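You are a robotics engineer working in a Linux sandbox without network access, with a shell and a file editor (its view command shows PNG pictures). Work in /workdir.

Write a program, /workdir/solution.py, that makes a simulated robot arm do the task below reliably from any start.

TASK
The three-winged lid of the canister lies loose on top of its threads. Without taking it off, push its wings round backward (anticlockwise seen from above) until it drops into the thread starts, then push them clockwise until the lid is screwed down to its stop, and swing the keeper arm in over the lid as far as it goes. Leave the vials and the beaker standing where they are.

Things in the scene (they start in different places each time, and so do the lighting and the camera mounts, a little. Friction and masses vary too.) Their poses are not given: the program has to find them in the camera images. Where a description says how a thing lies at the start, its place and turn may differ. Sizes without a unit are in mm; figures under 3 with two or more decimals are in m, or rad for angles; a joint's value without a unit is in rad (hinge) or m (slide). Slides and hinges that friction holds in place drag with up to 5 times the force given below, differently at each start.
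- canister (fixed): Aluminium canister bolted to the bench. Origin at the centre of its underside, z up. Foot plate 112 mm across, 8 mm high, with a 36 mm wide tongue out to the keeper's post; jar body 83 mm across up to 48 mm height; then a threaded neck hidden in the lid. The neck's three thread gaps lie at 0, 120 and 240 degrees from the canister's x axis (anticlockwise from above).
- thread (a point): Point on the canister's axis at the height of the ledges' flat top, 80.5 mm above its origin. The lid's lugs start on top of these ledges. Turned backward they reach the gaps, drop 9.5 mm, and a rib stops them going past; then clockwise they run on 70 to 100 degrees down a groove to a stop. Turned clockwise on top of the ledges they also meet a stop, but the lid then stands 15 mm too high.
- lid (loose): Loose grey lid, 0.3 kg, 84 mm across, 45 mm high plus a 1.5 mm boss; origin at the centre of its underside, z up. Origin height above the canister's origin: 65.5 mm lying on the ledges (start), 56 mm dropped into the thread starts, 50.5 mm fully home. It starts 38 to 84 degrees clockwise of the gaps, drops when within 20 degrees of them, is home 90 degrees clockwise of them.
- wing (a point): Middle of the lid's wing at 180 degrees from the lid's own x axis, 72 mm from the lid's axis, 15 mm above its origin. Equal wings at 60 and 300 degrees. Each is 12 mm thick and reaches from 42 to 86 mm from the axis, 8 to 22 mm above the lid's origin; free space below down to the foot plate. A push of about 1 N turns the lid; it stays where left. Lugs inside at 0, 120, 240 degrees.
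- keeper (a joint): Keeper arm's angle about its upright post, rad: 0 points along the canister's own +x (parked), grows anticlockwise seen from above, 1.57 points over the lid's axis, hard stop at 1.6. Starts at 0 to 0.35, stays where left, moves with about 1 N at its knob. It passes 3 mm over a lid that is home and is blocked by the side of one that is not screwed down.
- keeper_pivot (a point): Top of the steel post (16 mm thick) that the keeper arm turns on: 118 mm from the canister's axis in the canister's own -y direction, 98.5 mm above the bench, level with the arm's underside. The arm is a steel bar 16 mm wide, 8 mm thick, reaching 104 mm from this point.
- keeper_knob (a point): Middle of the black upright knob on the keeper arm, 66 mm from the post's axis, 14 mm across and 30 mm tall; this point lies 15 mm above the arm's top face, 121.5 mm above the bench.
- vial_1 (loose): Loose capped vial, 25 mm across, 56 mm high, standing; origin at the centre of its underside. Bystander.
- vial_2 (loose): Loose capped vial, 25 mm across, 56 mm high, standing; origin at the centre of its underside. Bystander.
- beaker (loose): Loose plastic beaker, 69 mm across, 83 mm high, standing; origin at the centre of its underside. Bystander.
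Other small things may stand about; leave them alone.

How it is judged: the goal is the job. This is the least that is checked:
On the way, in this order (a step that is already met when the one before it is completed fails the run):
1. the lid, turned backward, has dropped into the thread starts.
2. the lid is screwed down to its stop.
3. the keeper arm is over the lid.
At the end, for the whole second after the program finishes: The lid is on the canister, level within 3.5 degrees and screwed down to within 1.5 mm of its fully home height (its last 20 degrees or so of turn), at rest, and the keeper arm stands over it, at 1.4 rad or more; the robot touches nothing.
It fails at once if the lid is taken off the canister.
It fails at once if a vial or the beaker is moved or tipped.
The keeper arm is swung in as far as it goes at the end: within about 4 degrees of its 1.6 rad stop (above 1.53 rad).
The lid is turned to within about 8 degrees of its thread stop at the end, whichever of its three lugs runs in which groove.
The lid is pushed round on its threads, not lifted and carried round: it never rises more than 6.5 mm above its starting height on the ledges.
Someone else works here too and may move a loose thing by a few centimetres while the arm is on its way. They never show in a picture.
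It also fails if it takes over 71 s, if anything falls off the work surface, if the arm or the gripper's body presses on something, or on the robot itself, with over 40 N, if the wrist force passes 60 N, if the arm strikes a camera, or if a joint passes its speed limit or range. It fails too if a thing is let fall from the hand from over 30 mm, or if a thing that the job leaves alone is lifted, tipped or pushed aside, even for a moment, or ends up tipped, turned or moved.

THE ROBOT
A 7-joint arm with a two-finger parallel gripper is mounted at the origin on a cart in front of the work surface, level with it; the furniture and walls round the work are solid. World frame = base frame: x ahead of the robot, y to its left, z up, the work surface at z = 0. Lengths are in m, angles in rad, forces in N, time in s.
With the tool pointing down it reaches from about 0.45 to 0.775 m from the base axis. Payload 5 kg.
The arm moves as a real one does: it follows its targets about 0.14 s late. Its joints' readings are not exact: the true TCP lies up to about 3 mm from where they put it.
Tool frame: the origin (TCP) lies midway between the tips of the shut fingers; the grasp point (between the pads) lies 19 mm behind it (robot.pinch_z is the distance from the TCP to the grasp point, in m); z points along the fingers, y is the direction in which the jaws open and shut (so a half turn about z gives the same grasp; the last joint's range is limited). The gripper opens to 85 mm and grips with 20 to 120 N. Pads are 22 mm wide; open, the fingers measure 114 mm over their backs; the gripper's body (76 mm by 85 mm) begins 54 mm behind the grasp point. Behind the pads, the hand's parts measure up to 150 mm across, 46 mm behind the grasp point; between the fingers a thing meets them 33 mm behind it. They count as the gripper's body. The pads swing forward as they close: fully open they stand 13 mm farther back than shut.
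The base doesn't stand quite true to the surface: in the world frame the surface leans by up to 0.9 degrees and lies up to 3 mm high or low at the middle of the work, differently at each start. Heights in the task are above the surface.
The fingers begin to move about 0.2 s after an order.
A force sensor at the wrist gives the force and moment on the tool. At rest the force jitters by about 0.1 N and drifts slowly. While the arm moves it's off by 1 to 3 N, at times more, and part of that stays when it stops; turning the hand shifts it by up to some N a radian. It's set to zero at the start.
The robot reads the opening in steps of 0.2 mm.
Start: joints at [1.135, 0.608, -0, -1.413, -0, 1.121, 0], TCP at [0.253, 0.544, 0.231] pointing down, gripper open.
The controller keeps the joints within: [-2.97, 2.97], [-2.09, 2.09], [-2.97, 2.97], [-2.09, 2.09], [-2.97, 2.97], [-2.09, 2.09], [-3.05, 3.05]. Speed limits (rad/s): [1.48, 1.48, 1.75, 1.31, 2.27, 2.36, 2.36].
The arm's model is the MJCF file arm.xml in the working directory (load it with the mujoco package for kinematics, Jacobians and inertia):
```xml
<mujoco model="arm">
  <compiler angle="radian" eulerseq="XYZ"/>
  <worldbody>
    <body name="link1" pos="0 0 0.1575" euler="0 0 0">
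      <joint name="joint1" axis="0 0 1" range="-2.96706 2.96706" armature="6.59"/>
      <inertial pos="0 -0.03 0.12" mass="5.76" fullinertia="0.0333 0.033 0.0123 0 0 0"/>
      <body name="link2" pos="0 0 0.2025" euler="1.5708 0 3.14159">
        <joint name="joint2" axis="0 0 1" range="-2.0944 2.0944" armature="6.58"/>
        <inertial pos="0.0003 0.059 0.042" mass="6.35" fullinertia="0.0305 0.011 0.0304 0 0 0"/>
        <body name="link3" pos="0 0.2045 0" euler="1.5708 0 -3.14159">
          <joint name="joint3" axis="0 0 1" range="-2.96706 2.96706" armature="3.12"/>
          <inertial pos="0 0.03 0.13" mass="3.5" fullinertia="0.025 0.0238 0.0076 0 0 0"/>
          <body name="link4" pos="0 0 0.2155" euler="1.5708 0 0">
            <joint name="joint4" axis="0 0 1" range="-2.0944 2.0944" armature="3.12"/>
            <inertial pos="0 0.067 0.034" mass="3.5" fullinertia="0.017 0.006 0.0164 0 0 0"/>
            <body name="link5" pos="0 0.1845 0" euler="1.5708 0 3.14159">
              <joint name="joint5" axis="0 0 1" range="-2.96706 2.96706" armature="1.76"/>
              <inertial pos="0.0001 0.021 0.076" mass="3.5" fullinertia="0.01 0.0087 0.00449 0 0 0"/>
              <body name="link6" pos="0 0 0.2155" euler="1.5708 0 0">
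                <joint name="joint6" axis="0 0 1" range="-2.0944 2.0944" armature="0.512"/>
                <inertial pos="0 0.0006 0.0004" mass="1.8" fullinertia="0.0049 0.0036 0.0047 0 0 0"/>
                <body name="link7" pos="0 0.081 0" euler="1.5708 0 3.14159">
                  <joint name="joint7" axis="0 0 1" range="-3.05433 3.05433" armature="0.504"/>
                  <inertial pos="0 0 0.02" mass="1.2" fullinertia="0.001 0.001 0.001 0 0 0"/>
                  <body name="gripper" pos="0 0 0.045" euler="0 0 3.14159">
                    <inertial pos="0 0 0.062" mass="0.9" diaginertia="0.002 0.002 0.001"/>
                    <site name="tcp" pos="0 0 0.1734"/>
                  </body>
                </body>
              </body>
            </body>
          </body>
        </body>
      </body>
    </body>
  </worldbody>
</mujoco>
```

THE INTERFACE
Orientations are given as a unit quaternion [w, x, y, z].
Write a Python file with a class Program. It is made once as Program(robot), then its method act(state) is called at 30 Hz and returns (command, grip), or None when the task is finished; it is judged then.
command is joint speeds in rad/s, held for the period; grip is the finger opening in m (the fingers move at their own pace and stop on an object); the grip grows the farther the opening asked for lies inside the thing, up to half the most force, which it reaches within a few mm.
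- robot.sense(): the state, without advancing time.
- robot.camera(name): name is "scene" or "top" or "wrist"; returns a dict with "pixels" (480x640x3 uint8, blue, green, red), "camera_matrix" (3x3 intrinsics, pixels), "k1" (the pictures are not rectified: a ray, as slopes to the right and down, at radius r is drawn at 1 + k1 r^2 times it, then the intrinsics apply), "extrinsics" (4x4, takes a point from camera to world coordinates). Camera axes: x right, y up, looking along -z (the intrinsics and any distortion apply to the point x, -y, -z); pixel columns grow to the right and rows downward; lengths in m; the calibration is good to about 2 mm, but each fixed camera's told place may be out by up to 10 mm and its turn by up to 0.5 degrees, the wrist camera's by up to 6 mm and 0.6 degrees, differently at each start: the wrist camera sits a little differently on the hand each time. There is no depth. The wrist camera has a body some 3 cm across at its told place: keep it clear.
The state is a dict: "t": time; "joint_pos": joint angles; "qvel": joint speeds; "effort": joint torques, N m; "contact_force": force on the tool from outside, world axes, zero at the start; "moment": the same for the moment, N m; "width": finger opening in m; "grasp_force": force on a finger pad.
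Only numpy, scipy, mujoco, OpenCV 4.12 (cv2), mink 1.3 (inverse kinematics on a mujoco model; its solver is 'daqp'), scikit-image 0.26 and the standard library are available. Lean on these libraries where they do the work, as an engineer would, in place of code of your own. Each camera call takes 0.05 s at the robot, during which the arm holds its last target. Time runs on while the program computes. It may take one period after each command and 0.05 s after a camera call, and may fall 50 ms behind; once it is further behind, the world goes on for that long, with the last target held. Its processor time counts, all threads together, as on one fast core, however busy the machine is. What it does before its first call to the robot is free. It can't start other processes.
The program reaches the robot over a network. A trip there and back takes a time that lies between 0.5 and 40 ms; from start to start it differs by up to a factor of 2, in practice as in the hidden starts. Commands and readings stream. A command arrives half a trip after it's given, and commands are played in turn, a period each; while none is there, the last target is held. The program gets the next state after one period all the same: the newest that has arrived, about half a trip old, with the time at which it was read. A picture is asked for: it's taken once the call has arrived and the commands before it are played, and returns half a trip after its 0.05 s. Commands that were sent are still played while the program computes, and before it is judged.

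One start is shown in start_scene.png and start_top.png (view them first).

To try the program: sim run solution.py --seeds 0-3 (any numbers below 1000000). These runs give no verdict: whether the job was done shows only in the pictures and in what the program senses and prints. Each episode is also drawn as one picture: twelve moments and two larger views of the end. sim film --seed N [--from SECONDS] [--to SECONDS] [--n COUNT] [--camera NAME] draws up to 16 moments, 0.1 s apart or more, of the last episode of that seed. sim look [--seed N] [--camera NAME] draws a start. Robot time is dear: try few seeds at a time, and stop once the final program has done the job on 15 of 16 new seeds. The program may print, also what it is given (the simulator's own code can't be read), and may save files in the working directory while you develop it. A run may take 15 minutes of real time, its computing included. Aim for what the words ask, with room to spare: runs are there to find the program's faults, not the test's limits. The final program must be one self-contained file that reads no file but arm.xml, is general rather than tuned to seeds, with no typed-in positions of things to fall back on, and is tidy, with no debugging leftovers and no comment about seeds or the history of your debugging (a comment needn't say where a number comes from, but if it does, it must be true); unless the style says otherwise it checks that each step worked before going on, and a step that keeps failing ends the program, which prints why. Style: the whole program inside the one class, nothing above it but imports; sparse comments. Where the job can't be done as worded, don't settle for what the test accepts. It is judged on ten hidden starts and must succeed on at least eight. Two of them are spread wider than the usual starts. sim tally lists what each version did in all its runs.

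View /workdir/start_scene.png

View /workdir/start_top.png

```bash
cd /workdir; ls -la; sim --help; sim run --help; sim look --help; sim film --help; nproc; python -V
```

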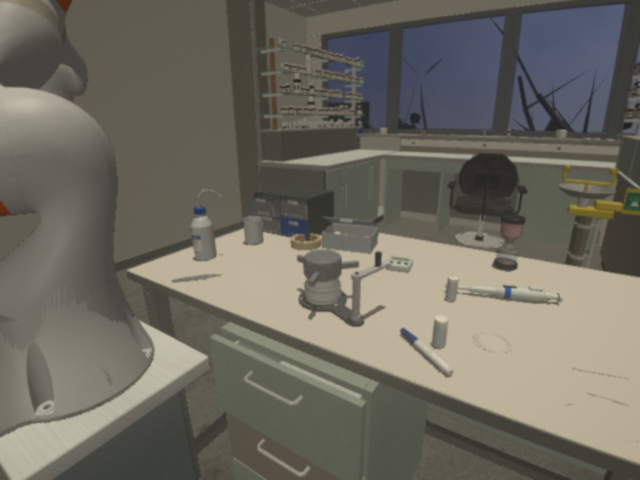

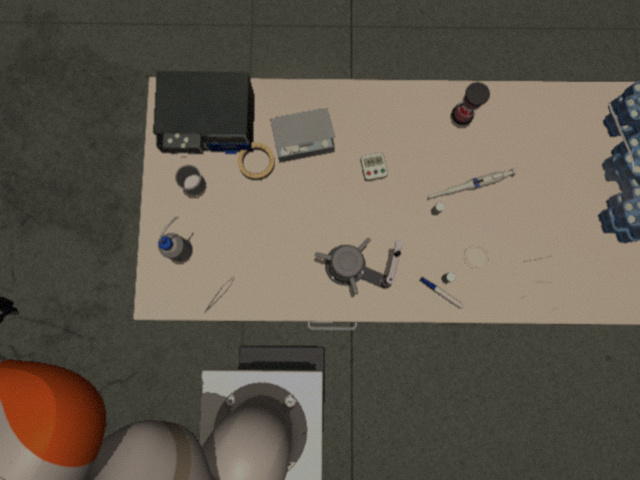

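```text
total 804
drwxr-xr-x  3 agent agent   4096 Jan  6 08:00 .
drwxr-xr-x 23 root  root    4096 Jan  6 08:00 ..
-rw-r--r--  1 agent agent   2247 Jan  1  1970 arm.xml
drwxr-xr-x  2 agent agent   4096 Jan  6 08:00 pics
-rw-r--r--  1 agent agent 323970 Jan  1  1970 start_scene.png
-rw-r--r--  1 agent agent 478188 Jan  1  1970 start_top.png
usage: sim [-h] {run,look,film,tally} ...

positional arguments:
  {run,look,film,tally}

options:
  -h, --help            show this help message and exit
usage: sim run [-h] [--seeds SEEDS] [--film] program

positional arguments:
  program

options:
  -h, --help     show this help message and exit
  --seeds SEEDS
  --film
usage: sim look [-h] [--seed SEED] [--camera CAMERA]

options:
  -h, --help       show this help message and exit
  --seed SEED
  --camera CAMERA
usage: sim film [-h] [--seed SEED] [--from START] [--to STOP] [--n N]
                [--camera CAMERA]

options:
  -h, --help       show this help message and exit
  --seed SEED
  --from START
  --to STOP
  --n N
  --camera CAMERA
4
Python 3.13.15
```

```bash
cd /workdir; for s in 1 2 3 4 5 6; do sim look --seed $s --camera top; done; sim look --seed 1 --camera wrist; sim look --seed 1; ls pics
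```

```text
picture: /workdir/pics/look_1.png
picture: /workdir/pics/look_2.png
picture: /workdir/pics/look_3.png
picture: /workdir/pics/look_4.png
picture: /workdir/pics/look_5.png
picture: /workdir/pics/look_6.png
picture: /workdir/pics/look_7.png
picture: /workdir/pics/look_8.png
look_1.png
look_2.png
look_3.png
look_4.png
look_5.png
look_6.png
look_7.png
look_8.png
```

```bash
cd /workdir; python -c "
import cv2,numpy as np
im=[cv2.imread(f'pics/look_{i}.png') for i in range(1,9)]
print([i.shape for i in im])
cv2.imwrite('m.png',np.vstack([np.hstack(im[0:3]),np.hstack(im[3:6])]))
"
```

View /workdir/m.png

View /workdir/pics/look_7.png

```text
[(480, 640, 3), (480, 640, 3), (480, 640, 3), (480, 640, 3), (480, 640, 3), (480, 640, 3), (480, 640, 3), (480, 640, 3)]
```

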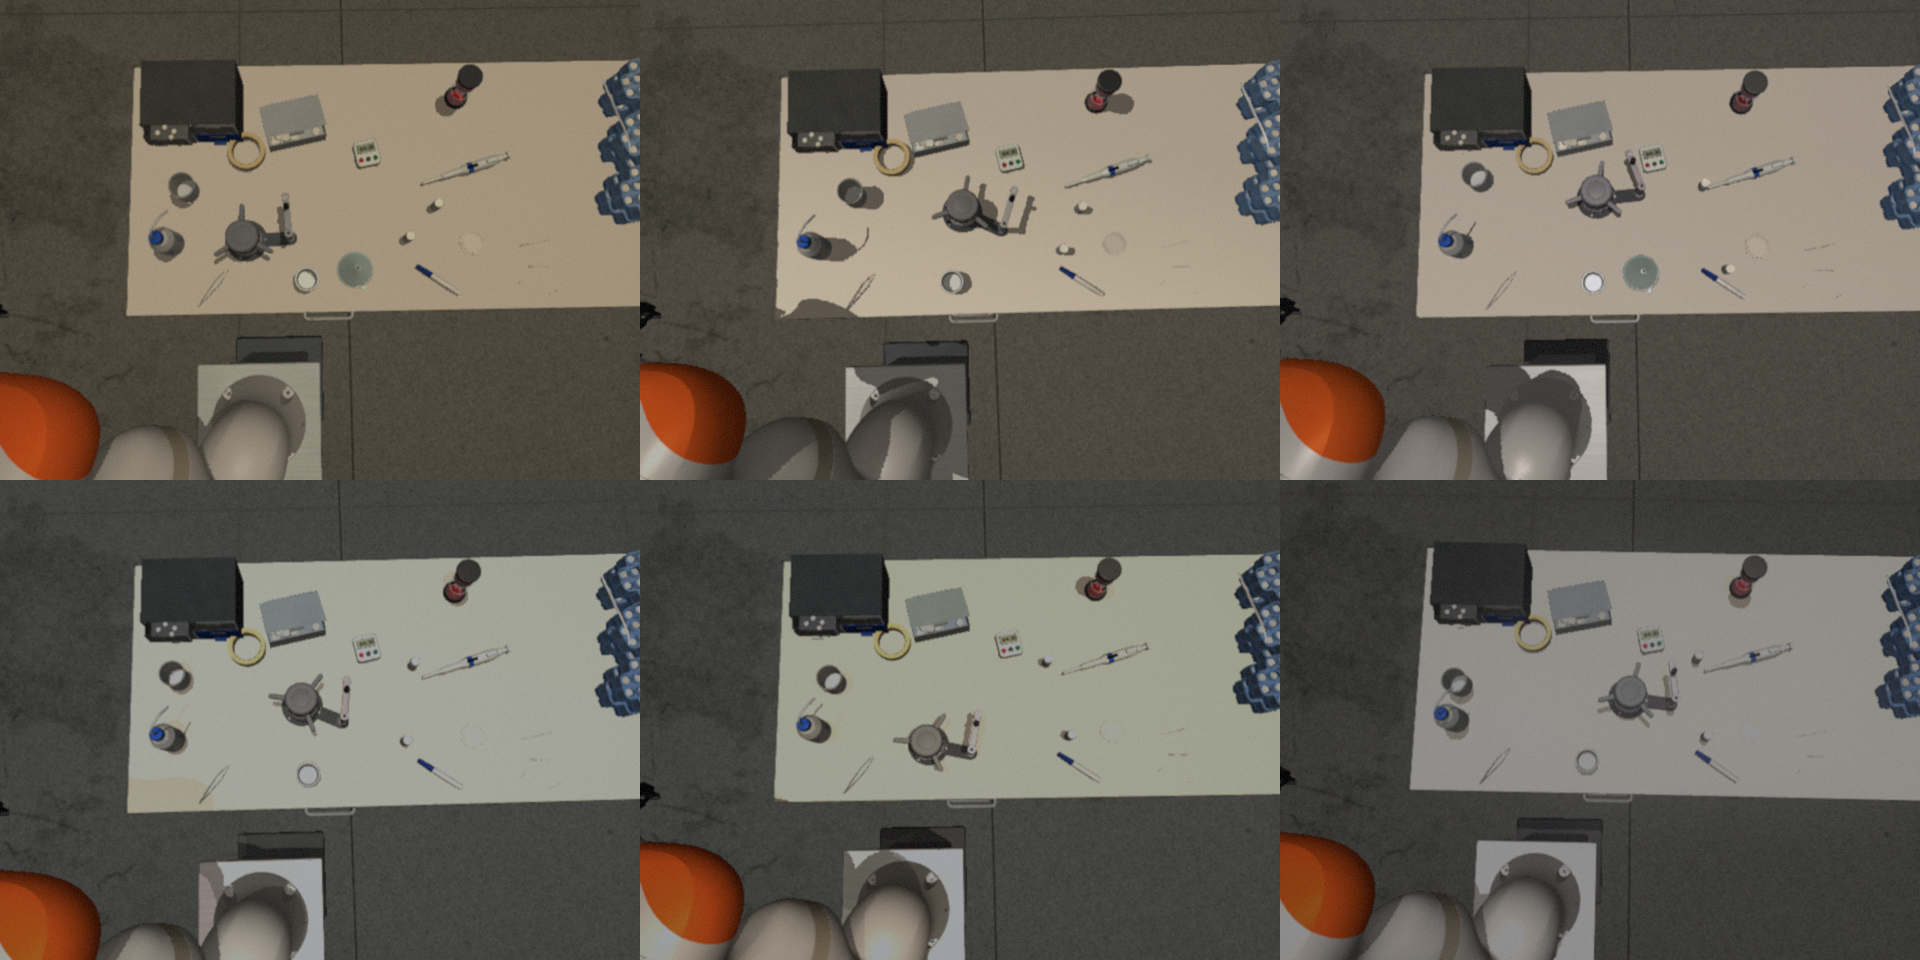

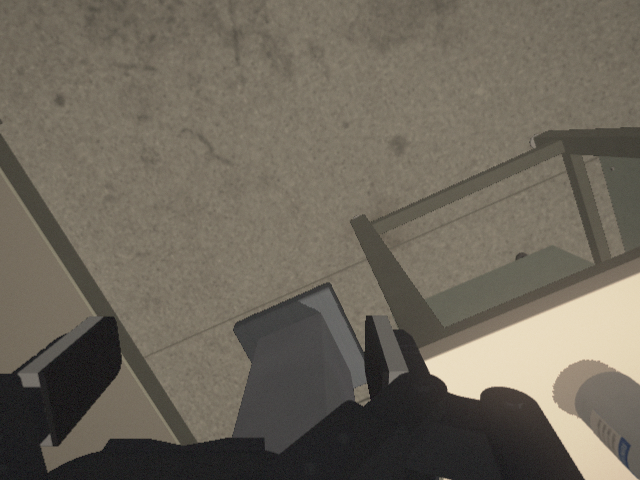

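```bash
cd /workdir; mkdir -p data; cat > probe0.py <<'E'
import numpy as np, pickle, time, mujoco
class Program:
    def __init__(s, robot):
        st=robot.sense(); print(st, robot.pinch_z, [a for a in dir(robot) if a[0]!='_'])
        d={n:robot.camera(n) for n in ('top','scene','wrist')}
        d['st']=st
        m=mujoco.MjModel.from_xml_path('arm.xml'); D=mujoco.MjData(m); D.qpos[:]=st['joint_pos']; mujoco.mj_kinematics(m,D)
        T=np.eye(4); T[:3,:3]=D.site_xmat[0].reshape(3,3); T[:3,3]=D.site_xpos[0]
        np.set_printoptions(precision=4,suppress=True)
        print(T)
        for n in ('top','scene','wrist'):
            print(n,d[n]['camera_matrix'],d[n]['k1'],d[n]['extrinsics'],sep='\n')
        print(np.linalg.inv(T)@d['wrist']['extrinsics'])
        pickle.dump(d,open('data/p0.pkl','wb'))
    def act(s,st): return None
E
sim run probe0.py --seeds 1; ls data
```

```text
seed 1: ran (1.46 s)
  peaks (forces smoothed over 0.04 s; joint_speed as a share of its limit): {'wrist_N': 0.03, 'joint_speed': 0.0}
  printed:
    {'t': 0.0, 'joint_pos': array([ 1.13500035e+00,  6.07801098e-01,  4.05601937e-07, -1.41320093e+00,
            5.62881676e-07,  1.12059941e+00, -7.84185057e-07]), 'qvel': array([-0.00067895, -0.00015272,  0.00090442,  0.00054203,  0.00041115,
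            0.00060055,  0.00036477]), 'effort': array([-6.82596637e-01, -5.80362626e+01, -7.83193627e-01,  2.40345008e+01,
           -6.44732582e-01, -1.22500008e-02,  3.23463622e-02]), 'contact_force': array([0., 0., 0.]), 'moment': array([ 0.00350175, -0.00801185,  0.00237039]), 'grasp_force': 0.0, 'width': 0.085386} 0.0187 ['MotionError', 'camera', 'pinch_z', 'sense']
    [[ 0.4221  0.9065 -0.      0.2533]
     [ 0.9065 -0.4221 -0.      0.5439]
     [-0.     -0.     -1.      0.2313]
     [ 0.      0.      0.      1.    ]]
    top
    [[517.7411   0.     317.4166]
     [  0.     517.7411 233.0483]
     [  0.       0.       1.    ]]
    0.008789703422641038
    [[-0.019   0.9925 -0.1208  0.3147]
     [-0.9998 -0.0185  0.0048 -0.1419]
     [ 0.0026  0.1208  0.9927  1.3914]
     [ 0.      0.      0.      1.    ]]
    scene
    [[351.7408   0.     318.3129]
     [  0.     351.7408 237.8844]
     [  0.       0.       1.    ]]
    -0.05159845107729068
    [[ 0.5592  0.2892 -0.7769 -0.1636]
     [-0.829   0.1821 -0.5288 -0.6061]
     [-0.0115  0.9398  0.3416  0.3898]
     [ 0.      0.      0.      1.    ]]
    wrist
    [[407.7849   0.     317.4796]
     [  0.     407.7849 244.8598]
     [  0.       0.       1.    ]]
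    0.001993271190557059
    [[ 0.9067  0.407   0.1109  0.3026]
     [-0.4219  0.8747  0.2388  0.5937]
     [ 0.0002 -0.2632  0.9647  0.3735]
     [ 0.      0.      0.      1.    ]]
    [[ 0.0003  0.9647  0.2632  0.0659]
     [ 1.     -0.0002 -0.0003  0.0238]
     [-0.0002  0.2632 -0.9647 -0.1422]
     [ 0.      0.      0.      1.    ]]
1 run
p0.pkl
```

```bash
cd /workdir; for s in 7 8 9 10 11 12; do sim look --seed $s --camera top >/dev/null; done; cat > coarse.py <<'E'
import cv2,numpy as np,pickle
def project(cam,P):
    E=cam['extrinsics'];c=(P-E[:3,3])@E[:3,:3]
    s=np.stack([c[...,0],-c[...,1]],-1)/-c[...,2:]
    s=s*(1+cam['k1']*(s*s).sum(-1,keepdims=True));K=cam['camera_matrix']
    return s*[K[0,0],K[1,1]]+K[:2,2]
def coarse(cam,dbg=False):
    g=cv2.cvtColor(cam['pixels'],cv2.COLOR_BGR2GRAY).astype(np.float32)
    st=0.0025
    X,Y=np.meshgrid(np.arange(0.3,0.92,st),np.arange(-0.45,0.45,st),indexing='ij')
    uv=project(cam,np.stack([X,Y,X*0+0.085],-1)).astype(np.float32)
    r=cv2.remap(g,uv[...,0],uv[...,1],cv2.INTER_LINEAR)
    lv=np.percentile(r,70); r=np.clip(r/lv,0.62,0.95)
    n=40;x,y=np.mgrid[-n:n+1,-n:n+1]*st
    best=None
    for a in np.radians(np.arange(0,120,8)):
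        t=np.hypot(x,y)<0.046
        for k in range(3):
            b=a+k*2*np.pi/3;u=x*np.cos(b)+y*np.sin(b);v=-x*np.sin(b)+y*np.cos(b)
            t|=(u>0)&(u<0.086)&(abs(v)<0.007)
        t=cv2.GaussianBlur(1-t.astype(np.float32),(0,0),1)
        f=lambda i:i-cv2.GaussianBlur(i,(0,0),6)
        m=cv2.matchTemplate(f(r),f(t),cv2.TM_CCOEFF_NORMED)
        if best is None: best=m;ang=m*0+a
        else: ang[m>best]=a;best=np.maximum(best,m)
    i,j=np.unravel_index(best.argmax(),best.shape);s=best[i,j]
    b2=best.copy();b2[max(0,i-25):i+25,max(0,j-25):j+25]=0
    return X[i+n,j+n],Y[i+n,j+n],ang[i,j],s,b2.max()
if __name__=='__main__':
    cam=pickle.load(open('data/p0.pkl','rb'))['top'];out=[]
    for i in [1,2,3,4,5,6,9,10,11,12,13,14]:
        cam['pixels']=cv2.imread(f'pics/look_{i}.png');r=coarse(cam);print(np.round(r,3))
        u,v=project(cam,np.array([r[0],r[1],0.085])).astype(int)
        out.append(cv2.resize(cam['pixels'][v-75:v+75,u-90:u+90],None,fx=2.6,fy=2.6,interpolation=cv2.INTER_CUBIC))
    cv2.imwrite('m.png',np.vstack([np.hstack(out[i:i+4]) for i in (0,4,8)]))
E
python coarse.py
```

View /workdir/m.png

```text
[0.593 0.198 0.419 0.401 0.376]
[0.673 0.005 0.698 0.373 0.364]
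[0.673 0.008 0.698 0.392 0.356]
[ 0.508 -0.107  1.396  0.5    0.376]
[ 0.403 -0.067  1.536  0.489  0.368]
[0.678 0.013 0.698 0.379 0.357]
[ 0.493 -0.082  0.     0.438  0.372]
[ 0.513 -0.047  0.14   0.38   0.36 ]
[ 0.665 -0.007  0.698  0.401  0.332]
[0.665 0.038 0.698 0.384 0.379]
[ 0.483 -0.182  1.257  0.531  0.38 ]
[ 0.468 -0.105  1.396  0.525  0.383]
```

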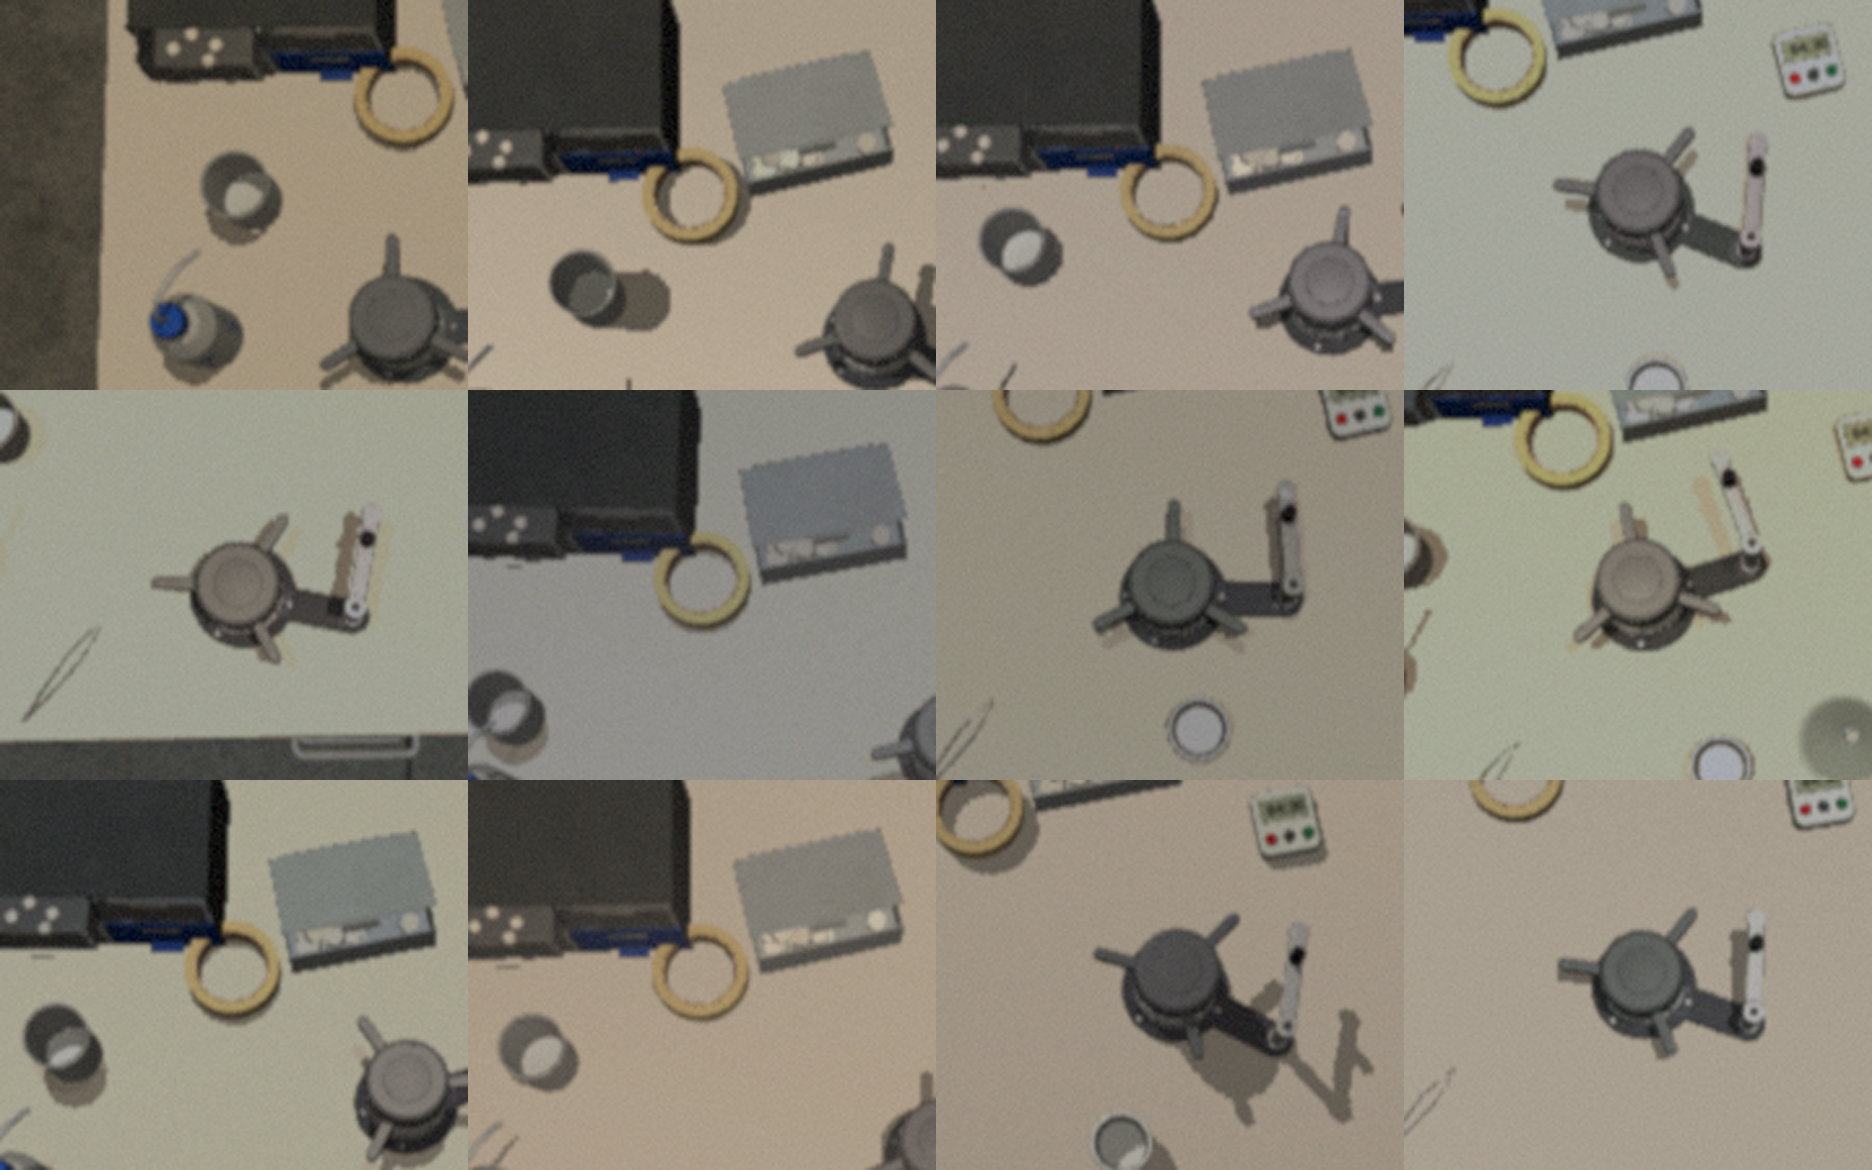

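```bash
cd /workdir; cat > coarse.py <<'E'
import cv2,numpy as np,pickle,time
def project(cam,P):
    E=cam['extrinsics'];c=(P-E[:3,3])@E[:3,:3]
    s=np.stack([c[...,0],-c[...,1]],-1)/-c[...,2:]
    s=s*(1+cam['k1']*(s*s).sum(-1,keepdims=True));K=cam['camera_matrix']
    return s*[K[0,0],K[1,1]]+K[:2,2]
def coarse(cam,dbg=False):
    g=np.log(cv2.cvtColor(cam['pixels'],cv2.COLOR_BGR2GRAY).astype(np.float32)+10)
    st=0.003
    X,Y=np.meshgrid(np.arange(0.2,0.98,st),np.arange(-0.6,0.5,st),indexing='ij')
    uv=project(cam,np.stack([X,Y,X*0+0.008],-1)).astype(np.float32)
    r=cv2.remap(g,uv[...,0],uv[...,1],cv2.INTER_LINEAR)
    def field(i,soft):
        d=np.dstack(np.gradient(cv2.GaussianBlur(i,(0,0),1.0)))
        return (d/np.sqrt((d*d).sum(-1,keepdims=True)+soft**2)).astype(np.float32)
    F=field(r,0.05)
    n=48;x,y=np.mgrid[-n:n+1,-n:n+1]*st
    best=None
    for a in np.radians(np.arange(-180,180,5)):
        u=x*np.cos(a)+y*np.sin(a);v=-x*np.sin(a)+y*np.cos(a)
        sd=np.minimum(np.hypot(u,v)-0.056,np.hypot(u,v-np.clip(v,-0.118,0))-0.018)
        t=np.dstack(np.gradient(np.clip(sd/st,-1,1))).astype(np.float32)
        m=cv2.matchTemplate(F,t,cv2.TM_CCORR)/np.linalg.norm(t,axis=2).sum()
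        if best is None: best=m;ang=m*0+a
        else: ang[m>best]=a;best=np.maximum(best,m)
    i,j=np.unravel_index(best.argmax(),best.shape);s=best[i,j]
    b2=best.copy();b2[max(0,i-25):i+25,max(0,j-25):j+25]=0
    return X[i+n,j+n],Y[i+n,j+n],ang[i,j],s,b2.max()
if __name__=='__main__':
    cam=pickle.load(open('data/p0.pkl','rb'))['top'];out=[];cv2.setNumThreads(1)
    for i in [1,2,3,4,5,6,9,10,11,12,13,14]:
        cam['pixels']=cv2.imread(f'pics/look_{i}.png');t=time.time();r=coarse(cam);print(np.round(r,3),time.time()-t)
E
python coarse.py
```

```text
[0.47  0.045 0.    0.832 0.534] 0.6748471260070801
[ 0.545 -0.162 -0.524  0.836  0.502] 0.6756317615509033
[ 0.584 -0.147  0.     0.778  0.456] 0.6845078468322754
[ 0.509 -0.108 -0.436  0.853  0.446] 0.6798524856567383
[ 0.401 -0.069 -0.262  0.834  0.477] 0.6555089950561523
[ 0.527 -0.234 -0.262  0.775  0.476] 0.6713221073150635
[ 0.497 -0.081 -0.087  0.84   0.536] 0.6069567203521729
[ 0.515 -0.045  0.262  0.774  0.555] 0.6166989803314209
[ 0.557 -0.174  0.175  0.802  0.491] 0.6853394508361816
[ 0.497 -0.192 -0.436  0.814  0.441] 0.6575636863708496
[ 0.482 -0.189 -0.524  0.858  0.557] 0.6679620742797852
[ 0.467 -0.105 -0.349  0.834  0.47 ] 0.6559622287750244
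```

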